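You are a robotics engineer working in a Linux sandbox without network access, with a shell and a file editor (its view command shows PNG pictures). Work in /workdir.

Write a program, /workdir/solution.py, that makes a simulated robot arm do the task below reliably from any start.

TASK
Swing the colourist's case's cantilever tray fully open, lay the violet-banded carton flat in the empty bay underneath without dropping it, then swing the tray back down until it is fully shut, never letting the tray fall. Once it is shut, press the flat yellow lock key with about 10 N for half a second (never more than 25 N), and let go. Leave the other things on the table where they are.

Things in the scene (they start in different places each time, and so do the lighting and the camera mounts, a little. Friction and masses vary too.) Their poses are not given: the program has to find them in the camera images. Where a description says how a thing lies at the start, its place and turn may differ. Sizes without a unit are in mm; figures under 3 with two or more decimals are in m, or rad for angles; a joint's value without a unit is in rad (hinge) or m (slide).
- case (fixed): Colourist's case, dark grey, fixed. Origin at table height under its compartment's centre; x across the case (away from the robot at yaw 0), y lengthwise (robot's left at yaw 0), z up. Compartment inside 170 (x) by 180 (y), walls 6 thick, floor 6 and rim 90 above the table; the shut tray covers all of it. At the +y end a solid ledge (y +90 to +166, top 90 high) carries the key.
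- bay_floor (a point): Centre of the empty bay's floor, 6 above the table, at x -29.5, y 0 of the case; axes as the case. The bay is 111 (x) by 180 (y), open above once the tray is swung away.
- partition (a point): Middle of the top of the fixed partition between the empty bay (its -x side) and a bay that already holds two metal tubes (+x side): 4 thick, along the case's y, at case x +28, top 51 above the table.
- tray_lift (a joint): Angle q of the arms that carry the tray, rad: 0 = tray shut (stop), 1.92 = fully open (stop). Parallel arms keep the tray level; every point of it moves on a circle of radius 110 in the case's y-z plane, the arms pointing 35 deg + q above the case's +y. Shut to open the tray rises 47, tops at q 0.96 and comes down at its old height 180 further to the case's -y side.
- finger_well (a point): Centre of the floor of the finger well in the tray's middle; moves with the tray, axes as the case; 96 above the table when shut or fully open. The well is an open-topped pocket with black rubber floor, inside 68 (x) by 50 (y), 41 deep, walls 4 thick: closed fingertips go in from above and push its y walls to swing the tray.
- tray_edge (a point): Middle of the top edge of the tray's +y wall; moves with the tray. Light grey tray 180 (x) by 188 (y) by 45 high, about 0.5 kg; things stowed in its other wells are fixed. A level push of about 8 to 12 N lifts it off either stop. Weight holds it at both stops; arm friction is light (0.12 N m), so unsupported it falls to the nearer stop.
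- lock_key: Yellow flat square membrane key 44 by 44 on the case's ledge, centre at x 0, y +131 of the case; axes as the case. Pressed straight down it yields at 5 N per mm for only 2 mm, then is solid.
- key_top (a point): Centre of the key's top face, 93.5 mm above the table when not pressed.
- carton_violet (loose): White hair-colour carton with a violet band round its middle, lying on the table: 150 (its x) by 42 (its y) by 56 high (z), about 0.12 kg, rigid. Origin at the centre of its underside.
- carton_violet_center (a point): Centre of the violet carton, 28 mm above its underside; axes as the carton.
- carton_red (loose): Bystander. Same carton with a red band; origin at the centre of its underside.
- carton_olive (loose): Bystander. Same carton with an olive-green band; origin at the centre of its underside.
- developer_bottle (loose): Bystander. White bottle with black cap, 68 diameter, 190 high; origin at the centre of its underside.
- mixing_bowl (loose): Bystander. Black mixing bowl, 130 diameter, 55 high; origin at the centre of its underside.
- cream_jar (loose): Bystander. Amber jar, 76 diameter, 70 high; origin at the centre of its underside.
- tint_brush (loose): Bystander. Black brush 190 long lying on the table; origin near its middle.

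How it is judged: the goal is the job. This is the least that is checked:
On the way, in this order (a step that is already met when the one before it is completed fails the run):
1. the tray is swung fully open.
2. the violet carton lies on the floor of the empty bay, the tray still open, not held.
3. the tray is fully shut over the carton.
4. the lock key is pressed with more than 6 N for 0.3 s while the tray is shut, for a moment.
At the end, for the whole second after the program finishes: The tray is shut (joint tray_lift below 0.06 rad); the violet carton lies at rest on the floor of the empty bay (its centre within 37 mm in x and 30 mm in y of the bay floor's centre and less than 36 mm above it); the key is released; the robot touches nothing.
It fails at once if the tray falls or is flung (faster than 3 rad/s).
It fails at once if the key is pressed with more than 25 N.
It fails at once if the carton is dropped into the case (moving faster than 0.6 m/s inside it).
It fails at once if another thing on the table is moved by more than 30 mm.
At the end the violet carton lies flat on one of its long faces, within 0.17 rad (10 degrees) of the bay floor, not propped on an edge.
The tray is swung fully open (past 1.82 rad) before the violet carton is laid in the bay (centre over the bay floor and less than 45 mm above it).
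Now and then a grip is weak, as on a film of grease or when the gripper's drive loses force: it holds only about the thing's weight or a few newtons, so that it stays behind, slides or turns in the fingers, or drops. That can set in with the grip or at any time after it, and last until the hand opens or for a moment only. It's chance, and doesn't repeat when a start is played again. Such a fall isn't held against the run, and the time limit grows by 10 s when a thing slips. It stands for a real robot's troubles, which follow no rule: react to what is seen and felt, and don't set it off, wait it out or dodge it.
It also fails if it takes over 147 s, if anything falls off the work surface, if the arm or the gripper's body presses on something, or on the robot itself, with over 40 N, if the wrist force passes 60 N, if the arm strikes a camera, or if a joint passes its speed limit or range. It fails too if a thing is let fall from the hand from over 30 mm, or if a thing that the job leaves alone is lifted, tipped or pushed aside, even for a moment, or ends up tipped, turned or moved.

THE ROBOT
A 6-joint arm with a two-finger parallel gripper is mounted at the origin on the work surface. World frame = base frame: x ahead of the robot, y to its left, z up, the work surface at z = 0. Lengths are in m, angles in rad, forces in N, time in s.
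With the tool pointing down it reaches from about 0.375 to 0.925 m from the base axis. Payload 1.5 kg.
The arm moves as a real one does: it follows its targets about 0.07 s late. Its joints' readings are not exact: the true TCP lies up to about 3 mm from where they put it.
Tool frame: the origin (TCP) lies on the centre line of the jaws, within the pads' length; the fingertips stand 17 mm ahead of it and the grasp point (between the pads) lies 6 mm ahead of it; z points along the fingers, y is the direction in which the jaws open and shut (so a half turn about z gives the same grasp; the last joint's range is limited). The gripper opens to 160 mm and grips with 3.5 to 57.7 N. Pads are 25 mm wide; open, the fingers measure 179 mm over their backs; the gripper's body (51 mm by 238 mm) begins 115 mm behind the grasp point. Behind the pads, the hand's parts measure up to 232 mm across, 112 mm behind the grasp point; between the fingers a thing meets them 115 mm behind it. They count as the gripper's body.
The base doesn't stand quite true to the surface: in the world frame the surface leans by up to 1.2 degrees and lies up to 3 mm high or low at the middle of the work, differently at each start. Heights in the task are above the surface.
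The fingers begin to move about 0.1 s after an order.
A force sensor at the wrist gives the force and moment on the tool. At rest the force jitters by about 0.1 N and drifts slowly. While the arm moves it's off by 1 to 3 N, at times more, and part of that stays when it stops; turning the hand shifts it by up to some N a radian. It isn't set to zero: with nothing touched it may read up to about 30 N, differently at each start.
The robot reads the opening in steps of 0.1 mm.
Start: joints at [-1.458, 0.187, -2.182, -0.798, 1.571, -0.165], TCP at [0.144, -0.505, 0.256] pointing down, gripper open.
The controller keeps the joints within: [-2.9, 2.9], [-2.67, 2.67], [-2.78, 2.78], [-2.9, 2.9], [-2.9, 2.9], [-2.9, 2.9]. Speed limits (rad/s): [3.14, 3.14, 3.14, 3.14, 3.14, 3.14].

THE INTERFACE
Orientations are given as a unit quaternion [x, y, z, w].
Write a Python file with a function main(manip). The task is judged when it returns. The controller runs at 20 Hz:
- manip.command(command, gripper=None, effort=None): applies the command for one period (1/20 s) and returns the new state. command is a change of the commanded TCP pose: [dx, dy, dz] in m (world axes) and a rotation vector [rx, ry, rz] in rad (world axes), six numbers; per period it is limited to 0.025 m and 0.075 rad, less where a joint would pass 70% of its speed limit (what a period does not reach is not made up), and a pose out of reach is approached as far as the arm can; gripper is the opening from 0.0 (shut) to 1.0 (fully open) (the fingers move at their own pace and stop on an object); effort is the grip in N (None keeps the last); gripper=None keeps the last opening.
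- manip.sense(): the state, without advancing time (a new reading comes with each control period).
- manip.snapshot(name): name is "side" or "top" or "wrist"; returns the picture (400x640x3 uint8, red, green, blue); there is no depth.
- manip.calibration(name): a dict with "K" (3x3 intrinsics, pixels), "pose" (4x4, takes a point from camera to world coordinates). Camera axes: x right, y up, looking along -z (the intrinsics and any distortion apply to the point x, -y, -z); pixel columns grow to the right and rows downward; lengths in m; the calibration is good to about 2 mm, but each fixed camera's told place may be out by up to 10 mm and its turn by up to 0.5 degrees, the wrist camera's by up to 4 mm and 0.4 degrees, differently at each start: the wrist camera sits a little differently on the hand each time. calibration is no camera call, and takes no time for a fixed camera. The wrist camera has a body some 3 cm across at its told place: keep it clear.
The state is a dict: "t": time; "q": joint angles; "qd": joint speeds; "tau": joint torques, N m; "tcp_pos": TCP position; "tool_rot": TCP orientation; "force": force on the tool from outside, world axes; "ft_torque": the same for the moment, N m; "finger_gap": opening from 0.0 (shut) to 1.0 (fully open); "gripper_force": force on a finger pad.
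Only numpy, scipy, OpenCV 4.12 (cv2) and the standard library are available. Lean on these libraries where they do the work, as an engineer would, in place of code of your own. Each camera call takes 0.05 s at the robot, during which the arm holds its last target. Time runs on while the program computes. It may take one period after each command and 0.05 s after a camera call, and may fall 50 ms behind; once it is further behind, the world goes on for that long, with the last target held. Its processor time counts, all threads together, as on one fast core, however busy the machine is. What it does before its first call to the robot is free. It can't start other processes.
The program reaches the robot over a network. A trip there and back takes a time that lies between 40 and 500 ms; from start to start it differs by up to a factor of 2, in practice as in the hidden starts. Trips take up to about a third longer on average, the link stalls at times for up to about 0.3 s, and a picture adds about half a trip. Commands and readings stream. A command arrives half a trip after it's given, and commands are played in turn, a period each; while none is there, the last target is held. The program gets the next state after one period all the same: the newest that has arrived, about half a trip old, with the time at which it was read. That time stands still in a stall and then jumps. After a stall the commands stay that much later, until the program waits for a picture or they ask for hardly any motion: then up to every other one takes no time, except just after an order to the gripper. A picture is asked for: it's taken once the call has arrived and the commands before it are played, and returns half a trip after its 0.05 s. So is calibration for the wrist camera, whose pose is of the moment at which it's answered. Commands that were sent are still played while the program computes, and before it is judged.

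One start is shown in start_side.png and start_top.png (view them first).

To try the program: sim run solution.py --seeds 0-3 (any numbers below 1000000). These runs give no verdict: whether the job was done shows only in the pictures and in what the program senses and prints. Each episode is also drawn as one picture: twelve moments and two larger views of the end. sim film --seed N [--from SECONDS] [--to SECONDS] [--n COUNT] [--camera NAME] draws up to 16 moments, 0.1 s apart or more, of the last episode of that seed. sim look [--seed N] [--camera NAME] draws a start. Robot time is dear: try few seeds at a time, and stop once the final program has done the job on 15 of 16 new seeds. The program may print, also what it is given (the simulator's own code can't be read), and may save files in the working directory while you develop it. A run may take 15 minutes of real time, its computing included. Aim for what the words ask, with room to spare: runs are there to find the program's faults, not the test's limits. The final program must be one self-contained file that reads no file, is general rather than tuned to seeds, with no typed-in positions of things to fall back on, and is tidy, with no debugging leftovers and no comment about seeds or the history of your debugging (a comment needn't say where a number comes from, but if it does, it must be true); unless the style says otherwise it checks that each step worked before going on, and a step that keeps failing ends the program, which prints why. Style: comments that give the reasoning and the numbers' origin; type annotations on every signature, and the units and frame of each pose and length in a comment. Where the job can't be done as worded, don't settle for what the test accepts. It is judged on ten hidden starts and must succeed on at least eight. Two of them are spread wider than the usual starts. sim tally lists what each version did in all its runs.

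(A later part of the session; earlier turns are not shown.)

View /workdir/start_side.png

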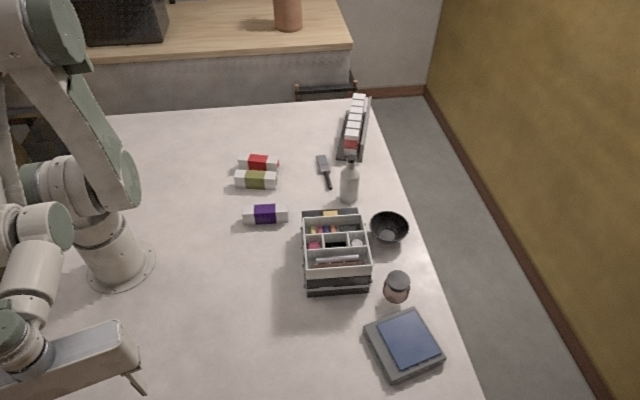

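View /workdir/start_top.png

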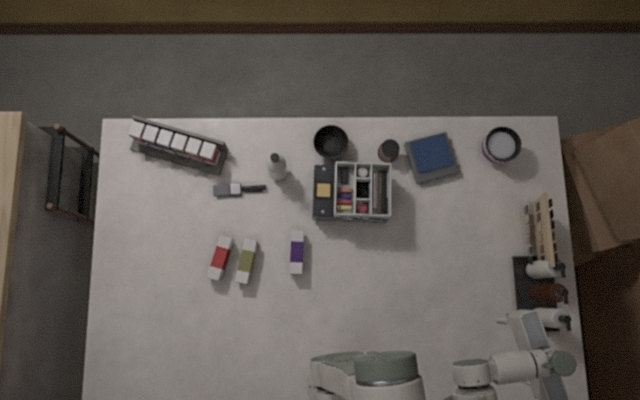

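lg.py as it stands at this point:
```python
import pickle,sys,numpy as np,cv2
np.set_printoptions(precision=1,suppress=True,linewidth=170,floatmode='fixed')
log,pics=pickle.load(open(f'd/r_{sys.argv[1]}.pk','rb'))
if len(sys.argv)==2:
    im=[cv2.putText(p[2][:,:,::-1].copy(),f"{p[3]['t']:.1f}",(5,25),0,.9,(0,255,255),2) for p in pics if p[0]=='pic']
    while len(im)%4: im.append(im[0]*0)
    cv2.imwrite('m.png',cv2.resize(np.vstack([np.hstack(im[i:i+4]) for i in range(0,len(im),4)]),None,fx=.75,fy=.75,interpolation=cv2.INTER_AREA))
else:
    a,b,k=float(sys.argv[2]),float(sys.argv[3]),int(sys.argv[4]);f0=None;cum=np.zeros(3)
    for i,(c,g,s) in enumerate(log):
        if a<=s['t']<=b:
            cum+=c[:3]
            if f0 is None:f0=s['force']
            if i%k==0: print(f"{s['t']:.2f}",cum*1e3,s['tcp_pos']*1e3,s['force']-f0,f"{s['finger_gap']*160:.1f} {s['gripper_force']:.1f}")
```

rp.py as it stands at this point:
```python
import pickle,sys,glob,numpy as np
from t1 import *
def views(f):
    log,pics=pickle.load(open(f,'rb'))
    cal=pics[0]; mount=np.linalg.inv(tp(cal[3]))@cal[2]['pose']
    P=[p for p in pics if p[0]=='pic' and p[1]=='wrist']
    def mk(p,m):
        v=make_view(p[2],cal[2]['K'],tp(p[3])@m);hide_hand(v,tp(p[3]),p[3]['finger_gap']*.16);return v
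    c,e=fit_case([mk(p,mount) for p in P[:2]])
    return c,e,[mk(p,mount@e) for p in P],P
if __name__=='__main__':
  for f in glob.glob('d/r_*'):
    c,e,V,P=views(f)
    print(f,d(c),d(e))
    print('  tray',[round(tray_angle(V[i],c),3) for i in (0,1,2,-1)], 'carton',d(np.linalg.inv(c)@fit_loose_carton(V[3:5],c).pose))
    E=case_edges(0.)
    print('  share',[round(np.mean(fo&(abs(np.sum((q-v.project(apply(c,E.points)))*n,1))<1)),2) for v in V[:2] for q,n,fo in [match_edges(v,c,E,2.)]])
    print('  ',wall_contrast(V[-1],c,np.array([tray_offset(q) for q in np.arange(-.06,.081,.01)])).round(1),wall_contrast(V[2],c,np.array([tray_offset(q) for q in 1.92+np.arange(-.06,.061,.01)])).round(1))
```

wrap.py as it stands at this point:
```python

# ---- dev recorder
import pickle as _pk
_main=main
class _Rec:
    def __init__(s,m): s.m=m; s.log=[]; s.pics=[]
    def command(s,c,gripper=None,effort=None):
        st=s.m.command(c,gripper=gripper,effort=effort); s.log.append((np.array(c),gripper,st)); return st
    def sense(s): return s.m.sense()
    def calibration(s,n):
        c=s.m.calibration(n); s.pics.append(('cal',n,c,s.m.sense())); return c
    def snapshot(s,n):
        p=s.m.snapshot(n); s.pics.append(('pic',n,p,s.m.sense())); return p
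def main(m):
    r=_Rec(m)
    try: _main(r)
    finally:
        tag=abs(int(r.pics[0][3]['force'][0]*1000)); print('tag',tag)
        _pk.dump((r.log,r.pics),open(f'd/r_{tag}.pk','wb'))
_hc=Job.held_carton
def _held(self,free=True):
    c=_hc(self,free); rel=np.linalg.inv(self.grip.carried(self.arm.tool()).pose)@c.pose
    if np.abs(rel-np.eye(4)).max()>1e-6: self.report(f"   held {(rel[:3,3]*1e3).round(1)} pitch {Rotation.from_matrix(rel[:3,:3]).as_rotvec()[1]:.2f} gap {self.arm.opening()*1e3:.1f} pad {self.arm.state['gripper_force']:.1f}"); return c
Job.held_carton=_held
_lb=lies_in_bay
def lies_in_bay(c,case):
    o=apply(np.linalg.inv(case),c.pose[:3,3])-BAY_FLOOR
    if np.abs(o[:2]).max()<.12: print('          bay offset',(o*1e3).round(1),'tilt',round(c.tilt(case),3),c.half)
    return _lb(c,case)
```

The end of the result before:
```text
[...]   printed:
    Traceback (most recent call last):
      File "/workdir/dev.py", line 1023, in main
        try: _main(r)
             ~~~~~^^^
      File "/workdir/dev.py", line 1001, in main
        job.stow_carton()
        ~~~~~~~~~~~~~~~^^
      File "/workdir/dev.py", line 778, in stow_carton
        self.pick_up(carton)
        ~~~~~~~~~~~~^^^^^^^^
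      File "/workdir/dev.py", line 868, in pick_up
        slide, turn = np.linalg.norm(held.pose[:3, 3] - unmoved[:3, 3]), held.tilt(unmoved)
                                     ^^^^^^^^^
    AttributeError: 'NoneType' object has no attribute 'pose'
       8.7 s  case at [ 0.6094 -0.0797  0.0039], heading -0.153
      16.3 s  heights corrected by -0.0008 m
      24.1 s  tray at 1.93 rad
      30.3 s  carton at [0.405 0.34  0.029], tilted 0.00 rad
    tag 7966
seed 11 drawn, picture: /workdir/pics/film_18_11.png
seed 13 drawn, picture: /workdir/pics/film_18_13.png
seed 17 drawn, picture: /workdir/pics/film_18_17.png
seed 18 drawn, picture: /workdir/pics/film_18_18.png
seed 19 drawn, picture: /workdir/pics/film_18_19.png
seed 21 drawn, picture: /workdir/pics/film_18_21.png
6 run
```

```bash
cd /workdir; sed -i 's/}"); return c$/}")\n    return c/' wrap.py; tail -12 wrap.py; wc -l solution.py; grep -n "^def \|^class \|    def " solution.py | awk -F'[ (]+' '{print $2,$3}' | sort | uniq -d;  sed -n '/^# -* the arm/,$p' solution.py
```

```bash
cd /workdir; cat solution.py wrap.py > dev.py; sim run dev.py --seeds 11
```

```text
        _pk.dump((r.log,r.pics),open(f'd/r_{tag}.pk','wb'))
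_hc=Job.held_carton
def _held(self,free=True):
    c=_hc(self,free); rel=np.linalg.inv(self.grip.carried(self.arm.tool()).pose)@c.pose
    if np.abs(rel-np.eye(4)).max()>1e-6: self.report(f"   held {(rel[:3,3]*1e3).round(1)} pitch {Rotation.from_matrix(rel[:3,:3]).as_rotvec()[1]:.2f} gap {self.arm.opening()*1e3:.1f} pad {self.arm.state['gripper_force']:.1f}")
    return c
Job.held_carton=_held
_lb=lies_in_bay
def lies_in_bay(c,case):
    o=apply(np.linalg.inv(case),c.pose[:3,3])-BAY_FLOOR
    if np.abs(o[:2]).max()<.12: print('          bay offset',(o*1e3).round(1),'tilt',round(c.tilt(case),3),c.half)
    return _lb(c,case)
1007 solution.py
def __init__
def misfits
def residuals
# ------------------------------------------------------------------------------------- the arm

PERIOD = 0.05
TRAVEL_SPEED = 0.35  # m/s at the peak; the controller allows 0.5
TURN_SPEED = 1.25  # rad/s at the peak; the controller allows 1.5
ARM_STIFFNESS = 14e3  # N/m, measured by pressing down on the case
POINTING_DOWN = hand_down((0.0, 0.0, 0.0), 0.0)[:3, :3]


def ease(u: float) -> float:
    """Minimum-jerk blend from 0 to 1. Its steepest slope is 1.875."""
    u = min(max(u, 0.0), 1.0)
    return u ** 3 * (10.0 - 15.0 * u + 6.0 * u ** 2)


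class Arm:
    """Smooth moves, pictures and touch, over a link whose readings come late.

    A command shows in the readings up to about 0.8 s after it is given. So moves are planned
    ahead from what was seen, and only creep() is meant to run into anything.
    """

    def __init__(self, manip: Any) -> None:
        self.manip = manip
        self.state = manip.sense()
        camera = manip.calibration("wrist")
        self.state = manip.sense()
        self.intrinsics = np.array(camera["K"])  # px
        self.mount = np.linalg.inv(self.tool()) @ np.array(camera["pose"])  # camera to tool
        self.target = self.tool()  # the pose last commanded
        self.force_zero = np.array(self.state["force"])  # N, world axes
        self.pushes: list[tuple[float, float]] = []  # time (s) and upward force (N) since tare()
        self.trips: list[float] = []  # s that the link took there and back

    def tool(self) -> Array:
        """The tool pose of the newest reading."""
        return make_pose(self.state["tcp_pos"], Rotation.from_quat(self.state["tool_rot"]).as_rotvec())

    def opening(self) -> float:
        """The gap between the pads (m) of the newest reading."""
        return self.state["finger_gap"] * FULL_OPENING

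    def force(self) -> Array:
        """Force on the tool (N, world axes) since the last tare()."""
        return np.array(self.state["force"]) - self.force_zero

    def step(self, pose: Array, opening: float | None = None, effort: float | None = None) -> None:
        """Command a tool pose for one period, and optionally an opening (m) and a grip (N)."""
        turn = Rotation.from_matrix(pose[:3, :3] @ self.target[:3, :3].T).as_rotvec()
        self.state = self.manip.command(
            np.r_[pose[:3, 3] - self.target[:3, 3], turn],
            gripper=None if opening is None else opening / FULL_OPENING, effort=effort)
        self.target = pose
        self.pushes.append((self.state["t"], self.force()[2]))

    def hold(self, seconds: float) -> None:
        """Keep the target for a while."""
        for _ in range(round(seconds / PERIOD)):
            self.step(self.target)

    def settle(self) -> None:
        """Wait until every command has been played and the reading shows the arm at rest."""
        self.hold(0.2)
        asked = self.state["t"]
        self.manip.calibration("wrist")  # is answered only after the commands before it
        self.state = self.manip.sense()
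        self.trips.append(self.state["t"] - asked)

    def tare(self) -> None:
        """Zero the force. The arm must be at rest, touching nothing, and not turn afterwards."""
        readings = []
        for _ in range(4):
            self.step(self.target)
            readings.append(self.state["force"])
        self.force_zero = np.mean(readings, axis=0)
        self.pushes.clear()

    def set_opening(self, opening: float, effort: float | None = None) -> None:
        """Order an opening (m); the fingers go there while the arm does what comes next."""
        self.step(self.target, opening, effort)

    def move(self, goal: Array, speed: float = TRAVEL_SPEED,
             stop: Callable[[], bool] | None = None) -> bool:
        """Move in a straight line to a tool pose. False if stop() cut the move short."""
        # Turns are blended as measured from heading 0, so the last joint never winds past its end.
        start, end = (
            np.r_[pose[:3, 3], Rotation.from_matrix(pose[:3, :3] @ POINTING_DOWN.T).as_rotvec()]
            for pose in (self.target, goal))
        distance, angle = np.linalg.norm((end - start).reshape(2, 3), axis=1)
        # The third term keeps the acceleration under 1 m/s^2 (the blend's peak is 5.8 d / T^2).
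        seconds = max(1.875 * distance / speed, 1.875 * angle / TURN_SPEED, np.sqrt(5.8 * distance))
        count = int(seconds / PERIOD) + 1
        for i in range(1, count + 1):
            blend = start + (end - start) * ease(i / count)
            self.step(make_pose(blend[:3], blend[3:]) @ hand_down((0.0, 0.0, 0.0), 0.0))
            if stop is not None and stop():
                return False
        return True

    def creep(self, depth: float, force: float, lead: float = 0.0015) -> bool:
        """Go straight down until an upward force (N) is felt. False if not within the depth (m).

        The target stays within the lead (m) of the newest reading. However late the readings are,
        that bounds the overshoot on something solid: 1.5 mm times ARM_STIFFNESS is 21 N.
        """
        pace = 0.006  # m/s
        end = self.target[2, 3] - depth
        sag = self.tool()[2, 3] - self.target[2, 3]
        deadline = self.state["t"] + 3.0 + depth / 0.001
        while self.force()[2] < force:
            reached = self.tool()[2, 3] - sag
            if reached < end + 0.0005 or self.state["t"] > deadline:
                return False
            z = max(self.target[2, 3] - pace * PERIOD, reached - lead, end)
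            self.step(raised_to(self.target, min(z, self.target[2, 3])))
        return True

    def ease_off(self) -> None:
        """After a creep() into contact, take back the target's lead and so most of the force."""
        self.step(raised_to(self.target, self.tool()[2, 3]))

    def look(self, free: bool = True) -> View:
        """A wrist picture at rest. If the arm is free of contact, its target is checked too."""
        self.hold(0.25)
        picture = self.manip.snapshot("wrist")
        self.state = self.manip.sense()
        if free:
            # The controller drops what it cannot do in a period, so the sum of commands may stray.
            self.target = self.tool()
        view = make_view(picture, self.intrinsics, self.tool() @ self.mount)
        hide_hand(view, self.tool(), self.opening())
        return view


# ------------------------------------------------------------------------------------- the job

LOOK_Z = 0.22  # m, TCP height for looking and travelling: the fingertips clear the 190 mm bottle
CLEAR_Z = 0.17  # m, TCP height at which the fingertips clear the tray at rest by 16 mm
WELL_SPARE = 0.007  # m between fingertips and well floor; the camera's heights may be 4 mm out
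CARRY_Z = 0.135  # m, height of the carried carton's lowest corner: some 40 mm over the key
TIP_SHORT = 0.013  # m that the fingertips stop short of the carton's underside: deep, yet clear
JAW_SPARE = 0.0055  # m left beside each pad; other cartons were seen as near as about 20 mm
GRIP = 12.0  # N; ample for 1.2 N of weight, yet the carton slides before the wrist is overloaded
BUMP = 15.0  # N; well above the sensor's error in motion, well below the limits


class Job:
    """The steps of the task, with what has been found out so far."""

    def __init__(self, manip: Any) -> None:
        self.arm = Arm(manip)
        camera = manip.calibration("top")
        top = make_view(manip.snapshot("top"), np.array(camera["K"]), np.array(camera["pose"]))
        self.case = rough_case(top)  # pose; made exact by measure_case()
        band = find_band(top, ignore=self.case)
        if band is None:
            raise StepFailed("the top camera does not see the violet carton")
        self.carton_place = band[0]  # m, world frame: where to look for the carton first
        self.grip: Carton | None = None  # the carton as gripped, tool frame; None once let go

    def report(self, text: str) -> None:
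        """Print a line of progress."""
        print(f"{self.arm.state['t']:6.1f} s  {text}")

    def over_case(self, position: Vector, yaw: float = 0.0) -> Array:
        """Tool pose pointing down at a position (m) and heading (rad) in the case frame."""
        return self.case @ hand_down(position, yaw)

    def bumped(self) -> bool:
        """Whether the hand has run into something since the last tare."""
        return bool(np.linalg.norm(self.arm.force()) > BUMP)

    def measure_case(self) -> None:
        """Find the case exactly and correct the wrist camera's mount."""
        views = []
        # From these two places the whole tray and the key show between the open fingers.
        for position, yaw in (((0.0, 0.055, LOOK_Z), -np.pi / 2), ((-0.025, 0.02, LOOK_Z), 0.0)):
            self.arm.move(self.over_case(position, yaw))
            views.append(self.arm.look())
        self.case, error = fit_case(views)
        self.arm.mount = self.arm.mount @ error
        self.report(f"case at {self.case[:3, 3].round(4)}, heading {yaw_of(self.case):.3f}")

    def feel_height(self) -> None:
        """Touch the floor of the finger well and correct the heights that the camera gave.

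        Turning the hand reveals nothing of a mounting error along the fingers; a touch does.
        """
        arm = self.arm
        self.enter_well(0.0)
        arm.settle()
        if not arm.creep(WELL_SPARE + 0.009, 2.0):
            raise StepFailed("the floor of the finger well was not felt")
        error = apply(np.linalg.inv(self.case), arm.tool()[:3, 3])[2] - TIP_AHEAD - WELL_FLOOR_Z
        self.case = self.case @ make_pose((0.0, 0.0, error))
        arm.mount = shifted(arm.mount, (0.0, 0.0, -error))
        arm.move(self.in_well(0.0))
        self.report(f"heights corrected by {error:+.4f} m")

    # ---- tray

    def in_well(self, q: float, rise: float = 0.0) -> Array:
        """Tool pose in the finger well at the tray's joint angle q (rad), plus a rise (m)."""
        return self.over_case(tray_offset(q) + (0.0, 0.0, WELL_FLOOR_Z + TIP_AHEAD + WELL_SPARE + rise))

    def enter_well(self, q: float) -> None:
        """Put the shut fingertips into the finger well, the tray being at the angle q (rad)."""
        arm = self.arm
        over = self.in_well(q, rise=0.050)
        arm.set_opening(0.0, effort=30.0)  # firm enough not to yield to the tray's 12 N
        arm.move(over)
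        arm.settle()
        arm.tare()
        if not arm.move(self.in_well(q), speed=0.06, stop=self.bumped):
            arm.move(over)
            raise StepFailed("the fingertips hit something on their way into the finger well")

    def swing_tray(self, start: float, end: float) -> None:
        """With the fingertips in the well, swing the tray between two angles (rad) and check it."""
        for attempt in range(3):
            if attempt:
                self.enter_well(start)
            self.lead_tray(start, end)
            start = tray_angle(self.arm.look(), self.case)
            self.report(f"tray at {start:.2f} rad")
            if abs(start - end) < 0.05:
                return
        raise StepFailed(f"the tray stays at {start:.2f} rad instead of going to {end:.2f}")

    def lead_tray(self, start: float, end: float) -> None:
        """Follow the finger well's arc from start to end (rad), then come out of it.

        Shut fingers leave 31 mm of play in the well, through which the tray would fall once over
        the top. So they spread as the swing begins, until 1.5 mm is left on each side, and close
        again as it ends, which lets the tray down gently on to its stop.
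        """
        arm = self.arm
        seconds, ramp = 6.0, 1.3
        spread = 2 * (WELL_HALF[1] - FINGER_THICKNESS - 0.0015)
        for t in np.arange(PERIOD, seconds + PERIOD / 2, PERIOD):
            q = start + (end - start) * ease(t / seconds)
            # The fingers slide 17 mm up the well's wall on the way, mostly while the tray rises.
            # Their friction then carries the tray; the other way it would wedge it on its arms.
            climb = 0.012 * ease(2 * t / seconds) + 0.005 * t / seconds
            arm.step(self.in_well(q, climb), opening=spread * ease(min(t, seconds - t) / ramp))
            if np.linalg.norm(arm.force()) > 35.0:
                # The fingers stay in the well: without them the tray would fall.
                raise StepFailed(f"the tray jams at about {q:.2f} rad")
        arm.hold(0.2)
        arm.move(raised_to(arm.target, LOOK_Z))

    # ---- carton

    def stow_carton(self) -> None:
        """Get the carton to lie on the bay floor, starting afresh whenever it slips away."""
        for _ in range(6):
            try:
                if not self.holding():
                    carton = self.locate_carton()
                    if not lies_in_bay(carton, self.case):
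                        self.pick_up(carton)
                if self.grip is not None:
                    self.lay_in_bay()
                self.report("the carton lies flat in the bay")
                return
            except StepFailed as failure:
                self.report(f"{failure}; trying again")
                self.arm.move(raised_to(self.arm.target, max(self.arm.target[2, 3], LOOK_Z)))
        raise StepFailed("six tries did not get the carton into the bay")

    def holding(self) -> bool:
        """Whether the carton keeps the gripping fingers apart."""
        return self.grip is not None and self.arm.opening() > 2 * CARTON_HALF[1] - 0.006

    def let_go(self, opening: float) -> None:
        """Open the fingers to a gap (m)."""
        self.grip = None
        self.arm.set_opening(opening)

    def search_carton(self) -> View:
        """A wrist view from nearly straight above the carton, wherever it is."""
        arm = self.arm
        self.let_go(FULL_OPENING)
        yaw = yaw_of(arm.target)
        camera = hand_down((0.0, 0.0, 0.0), yaw) @ arm.mount
        # If it is not where it was last seen or felt, look along the way it was to be carried.
        places = [self.carton_place] + [apply(self.case, (-0.05, y, 0.0)) for y in (0.05, 0.35)]
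        for _ in range(5):
            if not places:
                break
            place = places.pop(0)
            arm.move(hand_down((*(place - camera[:3, 3] / 2)[:2], LOOK_Z), yaw))
            view = arm.look()
            band = find_band(view)
            if band is not None:
                if np.linalg.norm((band[0] - place)[:2]) < 0.05:
                    return view
                places.insert(0, band[0])
        raise StepFailed("the violet carton is not to be seen")

    def locate_carton(self) -> Carton:
        """Find the carton from two wrist views, and leave the hand over it."""
        first = self.search_carton()
        self.arm.move(self.grasp_for(fit_loose_carton([first], self.case))[1])
        carton = fit_loose_carton([first, self.arm.look()], self.case)
        self.carton_place = carton.pose[:3, 3]
        self.report(f"carton at {self.carton_place.round(3)}, tilted {carton.tilt(self.case):.2f} rad")
        return carton

    def grasp_for(self, carton: Carton) -> tuple[Array, Array, float]:
        """Tool poses at and over a grasp across the carton's middle, and the opening (m) for it."""
        up, length = self.case[:3, 2], carton.pose[:3, 0]
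        # Of the two ways round, take the one nearer the arm's own heading: the last joint has room.
        length = length * np.copysign(1.0, length[:2] @ carton.pose[:2, 3])
        jaws = np.cross(length, up) / np.linalg.norm(np.cross(length, up))
        grasp = np.eye(4)
        grasp[:3, :3] = np.column_stack([length, jaws, np.cross(length, jaws)])
        grasp[:3, 3] = carton.pose[:3, 3] + grasp[:3, 2] * (carton.half[2] - TIP_SHORT - TIP_AHEAD)
        # High enough for the fingertips to clear the carton, and later for it to clear the case.
        lift = max(0.09, self.case[2, 3] + CARRY_Z - carton.corners()[:, 2].min())
        width = 2 * carton.half[1:] @ np.abs(jaws @ carton.pose[:3, 1:3])
        return grasp, shifted(grasp, (0.0, 0.0, lift)), float(width) + 2 * JAW_SPARE

    def pick_up(self, carton: Carton) -> None:
        """Grip the carton and lift it. A grip that gives way is undone, not carried on with."""
        arm = self.arm
        grasp, hover, opening = self.grasp_for(carton)
        self.let_go(opening)
        arm.move(hover)
        arm.settle()
        arm.tare()
        if not arm.move(grasp, speed=0.12, stop=self.bumped):
            raise StepFailed("the fingers hit something on their way down to the carton")
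        arm.set_opening(0.0, effort=GRIP)
        arm.hold(0.2)
        view = arm.look(free=False)
        half = min(CARTON_WAYS, key=lambda way: abs(2 * way[1] - arm.opening()))
        if abs(2 * half[1] - arm.opening()) > 0.005:
            problem = f"the fingers stopped at {arm.opening():.3f} m, not on the carton"
            self.let_go(opening)
            arm.hold(0.4)
            raise StepFailed(problem)
        # The picture refines where the carton is in the hand, so that later ones show any change.
        gripped = Carton(arm.tool() @ hand_down((0.0, 0.0, TIP_SHORT + TIP_AHEAD - half[2]), 0.0), half)
        with suppress(StepFailed):
            gripped = fit_carton([view], [gripped], (0.001, 0.001, 0.0005, 0.002, 0.003, 0.005))
        self.grip = gripped.carried(np.linalg.inv(arm.tool()))
        arm.move(hover, speed=0.2)
        held = self.held_carton()
        unmoved = self.grip.carried(arm.tool()).pose
        slide, turn = np.linalg.norm(held.pose[:3, 3] - unmoved[:3, 3]), held.tilt(unmoved)
        if (slide > 0.008 or turn > 0.2) and carton.tilt(self.case) < LEVEL:
            underside = carton.pose[:3, 3] - carton.half[2] * self.case[:3, 2]
            self.set_down(held, shifted(grasp, underside - grasp[:3, 3]))
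            raise StepFailed(f"the carton slid {slide:.3f} m and turned {turn:.2f} rad in the hand")

    def held_carton(self, free: bool = True) -> Carton:
        """See where the carton is in the hand: it may have slid or turned between the pads."""
        view = self.arm.look(free)
        if self.grip is None or not self.holding():
            raise StepFailed("the carton has slipped out of the hand")
        unmoved = self.grip.carried(self.arm.tool())
        try:
            if np.mean(distances_to(band_outline(view, unmoved), band_border(view)) < 2.0) > 0.8:
                return unmoved
            # Little of the band shows past the fingers, so this fit is good to some 5 mm only.
            guesses = [Carton(unmoved.pose @ make_pose((0.0, 0.0, -slide), (0.0, turn, 0.0)), unmoved.half)
                       for slide in (0.0, 0.025) for turn in (0.0, -0.5, 0.5)]
            return fit_carton([view], guesses, (0.02, 0.001, 0.02, 0.01, 0.3, 0.02))
        except StepFailed as failure:
            self.report(f"{failure}; going by touch")
            return unmoved

    def lay_in_bay(self) -> None:
        """Carry the carton to the bay, set it down and see that it lies flat."""
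        arm = self.arm
        yaw = np.copysign(np.pi / 2, yaw_of(np.linalg.inv(self.case) @ arm.target))
        # The open tray overhangs the bay's -y end by 4 mm, so the free middle is 2 mm to +y.
        spot = self.over_case(BAY_FLOOR + (0.0, 0.002, 0.0), yaw)
        arm.move(raised_to(spot, arm.target[2, 3]), stop=lambda: not self.holding())
        self.carton_place = arm.tool()[:3, 3]
        carton = self.set_down(self.held_carton(), spot)
        arm.move(raised_to(arm.target, CLEAR_Z), speed=0.2)
        guesses = [Carton(carton.pose, way) for way in CARTON_WAYS]
        if not lies_in_bay(fit_carton([arm.look()], guesses, (0.02, 0.02, 0.01, 0.05, 0.1, 0.2)),
                           self.case):
            raise StepFailed("the carton does not lie flat in the bay")

    def set_down(self, carton: Carton, spot: Array) -> Carton:
        """Lower the held carton on to a surface by touch, let go, and return it as last seen.

        The spot is a pose on the surface, turned as the tool is to be. A carton that has turned
        in the hand lands on one end, and the surface turns it back as the hand goes on down.
        """
        arm = self.arm

        def landing(held: Carton) -> Array:
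            """The tool pose at which the carton's centre is where it would be lying on the spot."""
            centre = apply(np.linalg.inv(arm.tool()), held.pose[:3, 3])
            return spot @ make_pose(-centre - (0.0, 0.0, held.half[2]))

        goal = landing(carton)
        arm.tare()
        arm.move(raised_to(goal, arm.target[2, 3]))
        # Should the carton fall out, the fingers would shut and be driven into its top before the
        # readings told. So they creep past the height of that top; below it, it cannot get out.
        brink = spot[2, 3] + 2 * carton.half[2] + TIP_AHEAD
        arrived = arm.move(raised_to(goal, max(brink, goal[2, 3]) + 0.003), speed=0.15,
                           stop=lambda: self.bumped() or not self.holding())
        arm.settle()
        if not self.holding():
            raise StepFailed("the carton has slipped out of the hand")
        if not arrived or self.bumped():
            raise StepFailed("the carton hit something on its way down")
        arm.creep(0.006, 3.0)
        goal = landing(self.held_carton(free=False))
        if arm.target[2, 3] > goal[2, 3] + 0.004:
            arm.move(raised_to(arm.target, goal[2, 3] + 0.004), speed=0.08, stop=self.bumped)
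            arm.settle()
        felt = arm.creep(0.010, 2.5)
        if felt:
            arm.ease_off()
        carton = self.held_carton(free=False)
        # A weak grip may slide down the carton without a force to feel; then the picture decides.
        gap = np.min((spot[:3, 3] - carton.corners()) @ spot[:3, 2])
        if not felt and gap > 0.010:
            raise StepFailed(f"the carton is still {gap:.3f} m above where it should lie")
        self.let_go(2 * (carton.half[1] + JAW_SPARE))
        arm.hold(0.4)
        return carton

    # ---- key

    def press_key(self) -> None:
        """Press the key with 10 N for half a second, and see in the readings that it was so."""
        arm = self.arm
        above = self.over_case(KEY_TOP + (0.0, 0.0, TIP_AHEAD + 0.003))
        arm.move(raised_to(above, CLEAR_Z))
        arm.settle()
        arm.tare()
        arm.move(above, speed=0.12)
        for _ in range(3):
            arm.settle()
            arm.pushes.clear()
            if arm.creep(0.008, 1.5, lead=0.001):
                self.load_key()
            arm.move(shifted(above, (0.0, 0.0, 0.003)))
            arm.hold(1.2)  # until the readings of the whole press have come in
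            firm = np.array([push for push in arm.pushes if 7.5 < push[1] < 14.0]).reshape(-1, 2)
            seconds = np.ptp(firm[:, 0]) if len(firm) else 0.0
            if seconds > 0.4:
                self.report(f"key pressed with {np.median(firm[:, 1]):.1f} N for {seconds:.2f} s")
                arm.move(raised_to(above, LOOK_Z))
                return
        arm.move(raised_to(above, LOOK_Z))
        raise StepFailed("the key could not be pressed with about 10 N")

    def load_key(self) -> None:
        """From a light touch, bring the force on the key to 10 N and keep it for half a second."""
        arm = self.arm
        # Key and arm yield in series up to 10 N, where the key turns solid; hence aim just short.
        aim, compliance = 9.4, 1.0 / KEY_STIFFNESS + 1.0 / ARM_STIFFNESS  # N, m/N
        for _ in range(4):
            arm.settle()
            missing = aim - arm.force()[2]
            depth = missing * compliance if missing > 0.0 else missing / ARM_STIFFNESS
            arm.move(shifted(arm.target, (0.0, 0.0, -depth)))
            deadline = arm.state["t"] + 1.5
            while arm.state["t"] < deadline:
                arm.hold(PERIOD)
                if 8.0 < arm.force()[2] < 13.0:
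                    # The news of this force and the order to let go together take one trip.
                    arm.hold(max(0.5 - float(np.median(arm.trips)), PERIOD))
                    return


def main(manip: Any) -> None:
    """Do the job, or print why it could not be done."""
    try:
        job = Job(manip)
        job.measure_case()
        job.feel_height()
        job.swing_tray(0.0, TRAY_OPEN)
        job.stow_carton()
        job.enter_well(TRAY_OPEN)
        job.swing_tray(TRAY_OPEN, 0.0)
        job.press_key()
        job.report("done")
    except StepFailed as failure:
        print(f"Stopped: {failure}")
```

```text
seed 11: ran (80.74 s, 1.53 s of it while the program computed)
  peaks (forces smoothed over 0.04 s; joint_speed as a share of its limit): {'wrist_N': 21.78, 'joint_speed': 0.41}
  printed:
       9.0 s  case at [ 0.5043 -0.0124 -0.0031], heading -0.180
      16.7 s  heights corrected by -0.0001 m
      24.6 s  tray at 1.94 rad
      33.3 s  carton at [0.382 0.343 0.021], tilted 0.00 rad
              bay offset [ 1.5  2.  29.9] tilt 0.014 [0.075 0.021 0.028]
      56.4 s  the carton lies flat in the bay
      69.3 s  tray at 0.00 rad
      78.1 s  key pressed with 11.3 N for 0.65 s
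      79.0 s  done
    tag 9902
seed 11 drawn, picture: /workdir/pics/film_19_11.png
1 run
```

```bash
cd /workdir; cat > inj.py <<'E'
# fault injection: after a named method starts and a condition on the commanded pose holds, open the jaws briefly
_S={'armed':False,'left':None,'done':False}
_step=Arm.step
def _st(self,pose,opening=None,effort=None):
    j=_S.get('job')
    if _S['armed'] and not _S['done'] and j.grip is not None and COND(j,apply(np.linalg.inv(j.case),pose[:3,3])):
        _S['done']=True;_S['left']=NPER;opening=j.arm.opening()+GAP;j.report('INJECT')
    elif _S['left'] is not None:
        _S['left']-=1
        if _S['left']<=0:
            _S['left']=None
            if j.grip is not None and opening is None: opening=0.0
    _step(self,pose,opening,effort)
Arm.step=_st
_orig=getattr(Job,WHEN)
def _w(self,*a):
    _S['armed']=True;_S['job']=self;return _orig(self,*a)
setattr(Job,WHEN,_w)
E
mk(){ { cat solution.py wrap.py; echo "WHEN='$2';COND=lambda j,p:$3;NPER=$4;GAP=$5"; cat inj.py; } > $1.py; }
declare -f mk > mk.sh
mk iA lay_in_bay 'p[1]<0.10' 8 0.006; mk iB lay_in_bay 'p[1]<0.26' 8 0.006; mk iC set_down 'p[2]<0.11' 8 0.006; mk iD pick_up 'p[2]>0.09' 2 0.001
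sim run iA.py --seeds 13; sim run iB.py --seeds 17; sim run iC.py --seeds 18; sim run iD.py --seeds 19
```

```text
seed 13: ran (110.07 s, 2.52 s of it while the program computed)
  peaks (forces smoothed over 0.04 s; joint_speed as a share of its limit): {'wrist_N': 25.05, 'joint_speed': 0.47}
  printed:
       9.1 s  case at [ 0.474  -0.0495  0.0029], heading -0.086
      18.3 s  heights corrected by -0.0019 m
      26.3 s  tray at 1.93 rad
      32.1 s  carton at [0.438 0.277 0.03 ], tilted 0.00 rad
      40.5 s  INJECT
      42.5 s  the carton has slipped out of the hand; trying again
      51.0 s  only 59% of the violet band's border fits a carton; trying again
      57.5 s  carton at [0.453 0.002 0.085], tilted 0.95 rad
              bay offset [ 3.6 49.8 77.7] tilt 0.949 [0.075 0.021 0.028]
              bay offset [ 2.2 -1.1 24.8] tilt 0.07 [0.075 0.021 0.028]
      84.9 s  the carton lies flat in the bay
      97.9 s  tray at -0.00 rad
     107.4 s  key pressed with 10.5 N for 0.59 s
     108.2 s  done
    tag 2900
seed 13 drawn, picture: /workdir/pics/film_20_13.png
1 run
seed 17: ran (116.98 s, 2.42 s of it while the program computed)
  peaks (forces smoothed over 0.04 s; joint_speed as a share of its limit): {'wrist_N': 20.34, 'joint_speed': 0.65}
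  printed:
       9.1 s  case at [ 0.5489 -0.0289  0.0019], heading -0.109
      18.0 s  heights corrected by -0.0030 m
      26.0 s  tray at 1.93 rad
      32.6 s  carton at [0.372 0.398 0.033], tilted 0.00 rad
      40.4 s  INJECT
      42.6 s  the carton has slipped out of the hand; trying again
      49.7 s  carton at [0.437 0.161 0.061], tilted 0.53 rad
      56.5 s     held [-15.9   4.1 -44.2] pitch 0.11 gap 42.1 pad 11.9
      59.3 s     held [-16.1   4.9 -41.9] pitch 0.14 gap 42.1 pad 11.9
      62.0 s  the carton hit something on its way down; trying again
      64.3 s     held [-16.5  -0.3 -28.3] pitch -0.56 gap 42.0 pad 12.0
      67.6 s  the carton hit something on its way down; trying again
      70.0 s  only 57% of the violet band's border fits a carton; going by touch
      74.0 s     held [-7.4 -0.  -1.4] pitch -0.67 gap 42.0 pad 12.0
              bay offset [ 1.5 14.3 26.9] tilt 0.035 [0.075 0.021 0.028]
      92.1 s  the carton lies flat in the bay
     105.1 s  tray at -0.00 rad
     114.4 s  key pressed with 10.4 N for 0.59 s
     115.2 s  done
    tag 16589
seed 17 drawn, picture: /workdir/pics/film_21_17.png
1 run
seed 18: ran (72.88 s, 1.83 s of it while the program computed)
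  peaks (forces smoothed over 0.04 s; joint_speed as a share of its limit): {'wrist_N': 22.56, 'joint_speed': 0.46}
  printed:
       8.6 s  case at [ 0.4778 -0.1153  0.0019], heading 0.021
      17.4 s  heights corrected by -0.0032 m
      25.4 s  tray at 1.93 rad
      30.8 s  carton at [0.436 0.129 0.027], tilted 0.00 rad
      41.9 s  INJECT
      43.0 s  the carton has slipped out of the hand; trying again
              bay offset [-0.5  2.5 28.4] tilt 0.042 [0.075 0.021 0.028]
              bay offset [-2.   3.1 28.7] tilt 0.054 [0.075 0.021 0.028]
      47.8 s  carton at [ 0.447 -0.112  0.033], tilted 0.00 rad
              bay offset [-1.   3.7 28.6] tilt 0.0 [0.075 0.021 0.028]
      47.8 s  the carton lies flat in the bay
      60.9 s  tray at 0.00 rad
      70.2 s  key pressed with 10.5 N for 0.60 s
      71.0 s  done
    tag 7192
seed 18 drawn, picture: /workdir/pics/film_22_18.png
1 run
seed 19: ran (88.34 s, 1.92 s of it while the program computed)
  peaks (forces smoothed over 0.04 s; joint_speed as a share of its limit): {'wrist_N': 23.05, 'joint_speed': 0.43}
  printed:
       8.9 s  case at [ 0.5528 -0.0494 -0.0011], heading 0.194
      17.1 s  heights corrected by -0.0011 m
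      24.9 s  tray at 1.93 rad
      31.2 s  carton at [0.461 0.226 0.028], tilted 0.00 rad
      36.3 s  INJECT
      37.9 s  the carton has slipped out of the hand; trying again
      41.8 s  carton at [0.412 0.245 0.019], tilted 0.00 rad
              bay offset [ 0.5  1.5 19.2] tilt 0.004 [0.075 0.028 0.021]
      64.4 s  the carton lies flat in the bay
      77.1 s  tray at 0.01 rad
      85.8 s  key pressed with 13.2 N for 0.56 s
      86.6 s  done
    tag 5156
seed 19 drawn, picture: /workdir/pics/film_23_19.png
1 run
```

```bash
cd /workdir; python3 lg.py 2900; cp m.png m1.png; python3 lg.py 16589
```

View /workdir/m1.png

View /workdir/m.png

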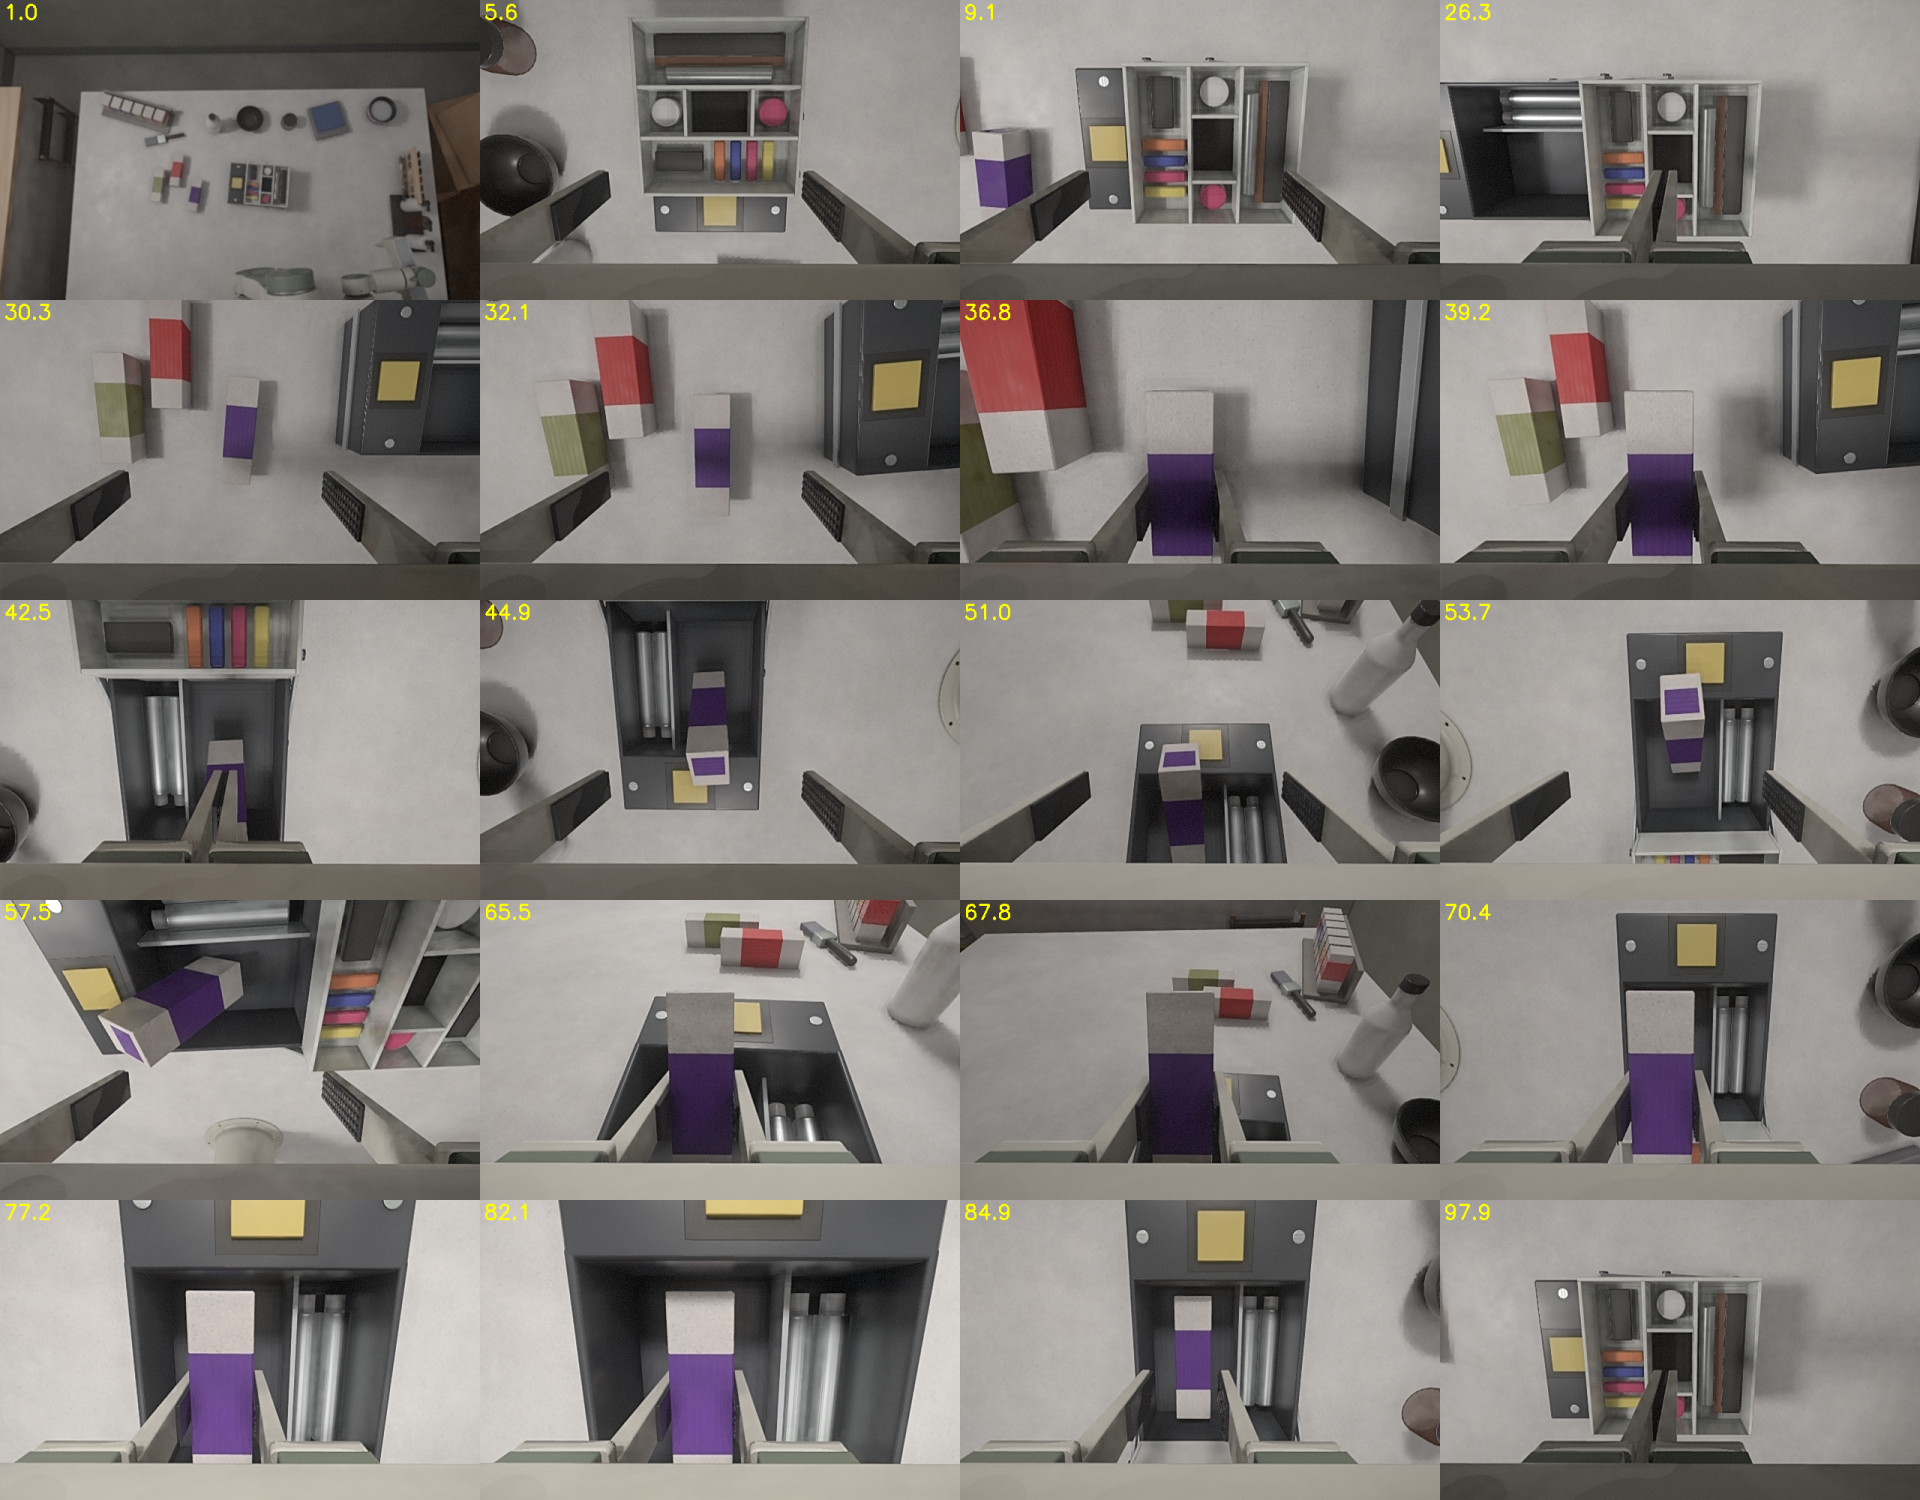

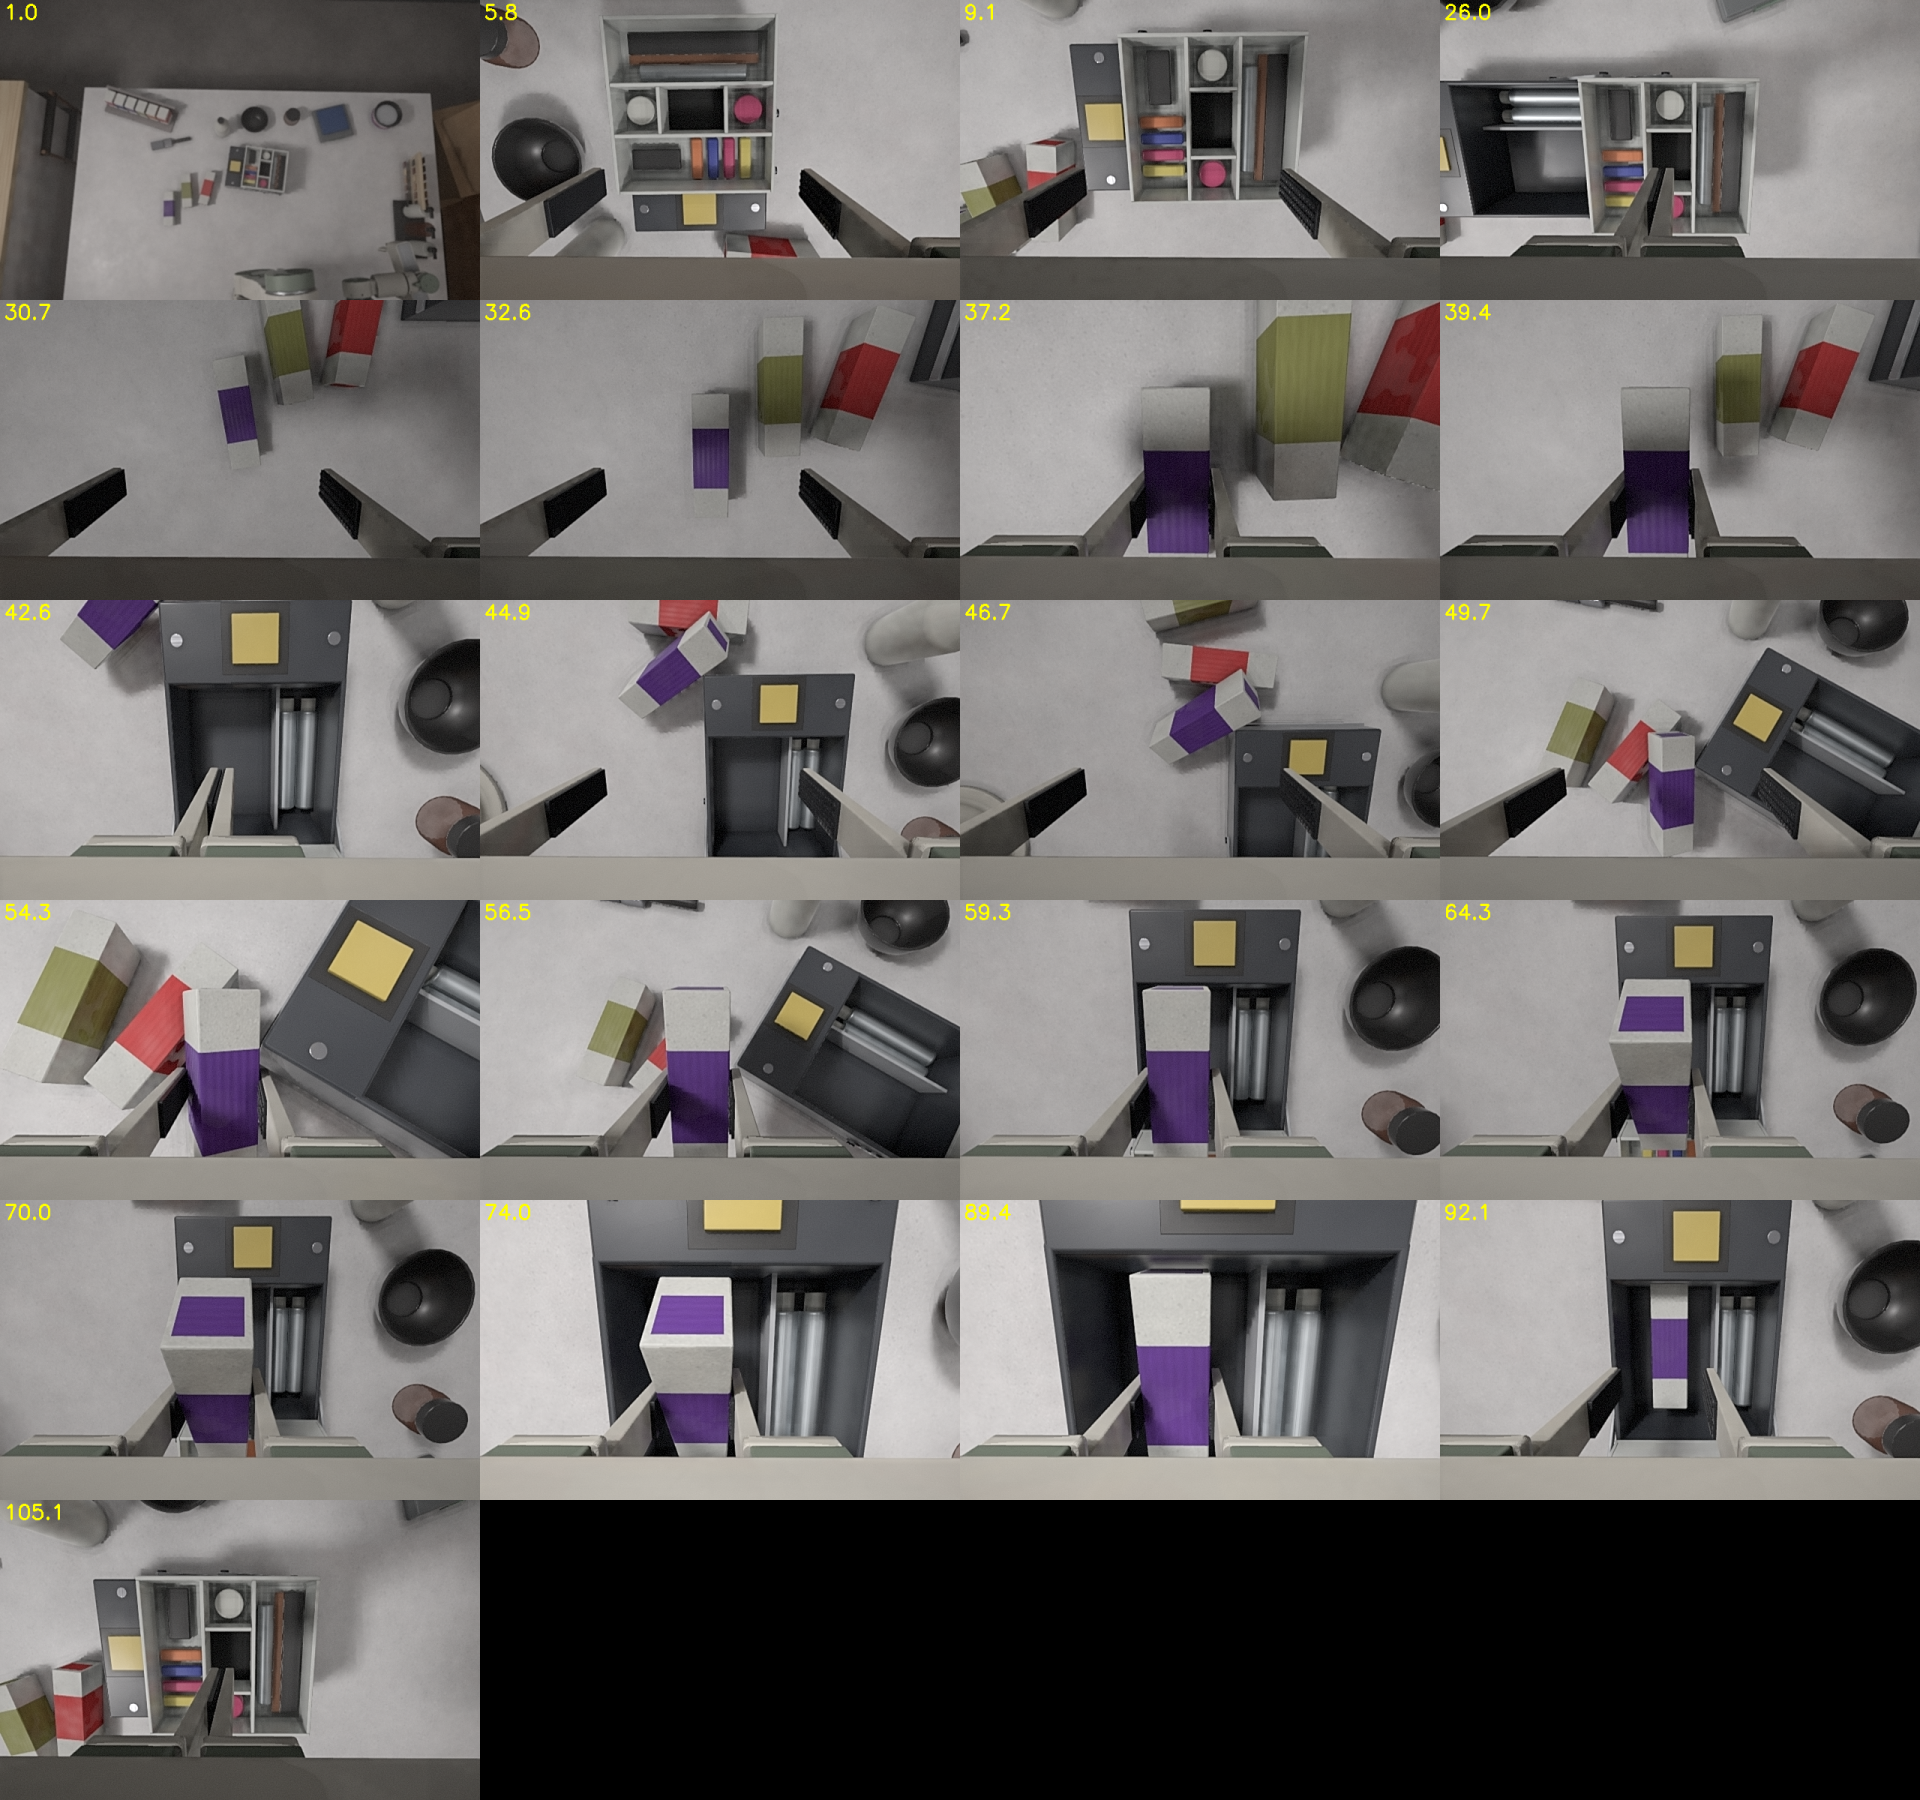

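```bash
cd /workdir; cat > t11.py <<'E'
from rp import *
c,e,V,P=views('d/r_2900.pk')
print([round(p[3]['t'],1) for p in P])
k=fit_loose_carton([V[10],V[11]],c);print(d(np.linalg.inv(c)@k.pose),k.half)
ims=[]
for i in (8,10,11):
  v=V[i];sg=np.sign(k.pose[2,0])
  y,z=np.meshgrid(np.arange(-35,35,.2)*1e-3,np.arange(-35,35,.2)*1e-3)
  uv=v.project(apply(k.pose,np.stack([y*0+sg*.075,y,z],-1))).astype(np.float32)
  im=cv2.remap(v.rgb[:,:,::-1].clip(0,255).astype(np.uint8),uv[...,0],uv[...,1],cv2.INTER_CUBIC);ims.append(im)
  m=(im[...,0].astype(int)-im[...,1]>25)&(im[...,1]<110);n,l,st,_=cv2.connectedComponentsWithStats(m.astype(np.uint8));print(st[l[175,175]]*.2)
cv2.imwrite('m.png',np.hstack(ims))
E
python3 t11.py
```

View /workdir/m.png

```text
[5.6, 9.1, 26.3, 30.3, 32.1, 36.8, 39.2, 42.5, 44.9, 51.0, 53.7, 57.5, 65.5, 67.8, 70.4, 77.2, 82.1, 84.9, 97.9]
[-25.47    49.7469  82.7001   0.7451  -0.7418   1.4795] [0.075 0.021 0.028]
[  17.6   25.2   34.    29.6 4788. ]
[  18.4   25.6   34.2   30.  4860.6]
[  19.4   24.8   33.2   28.8 4331.8]
```

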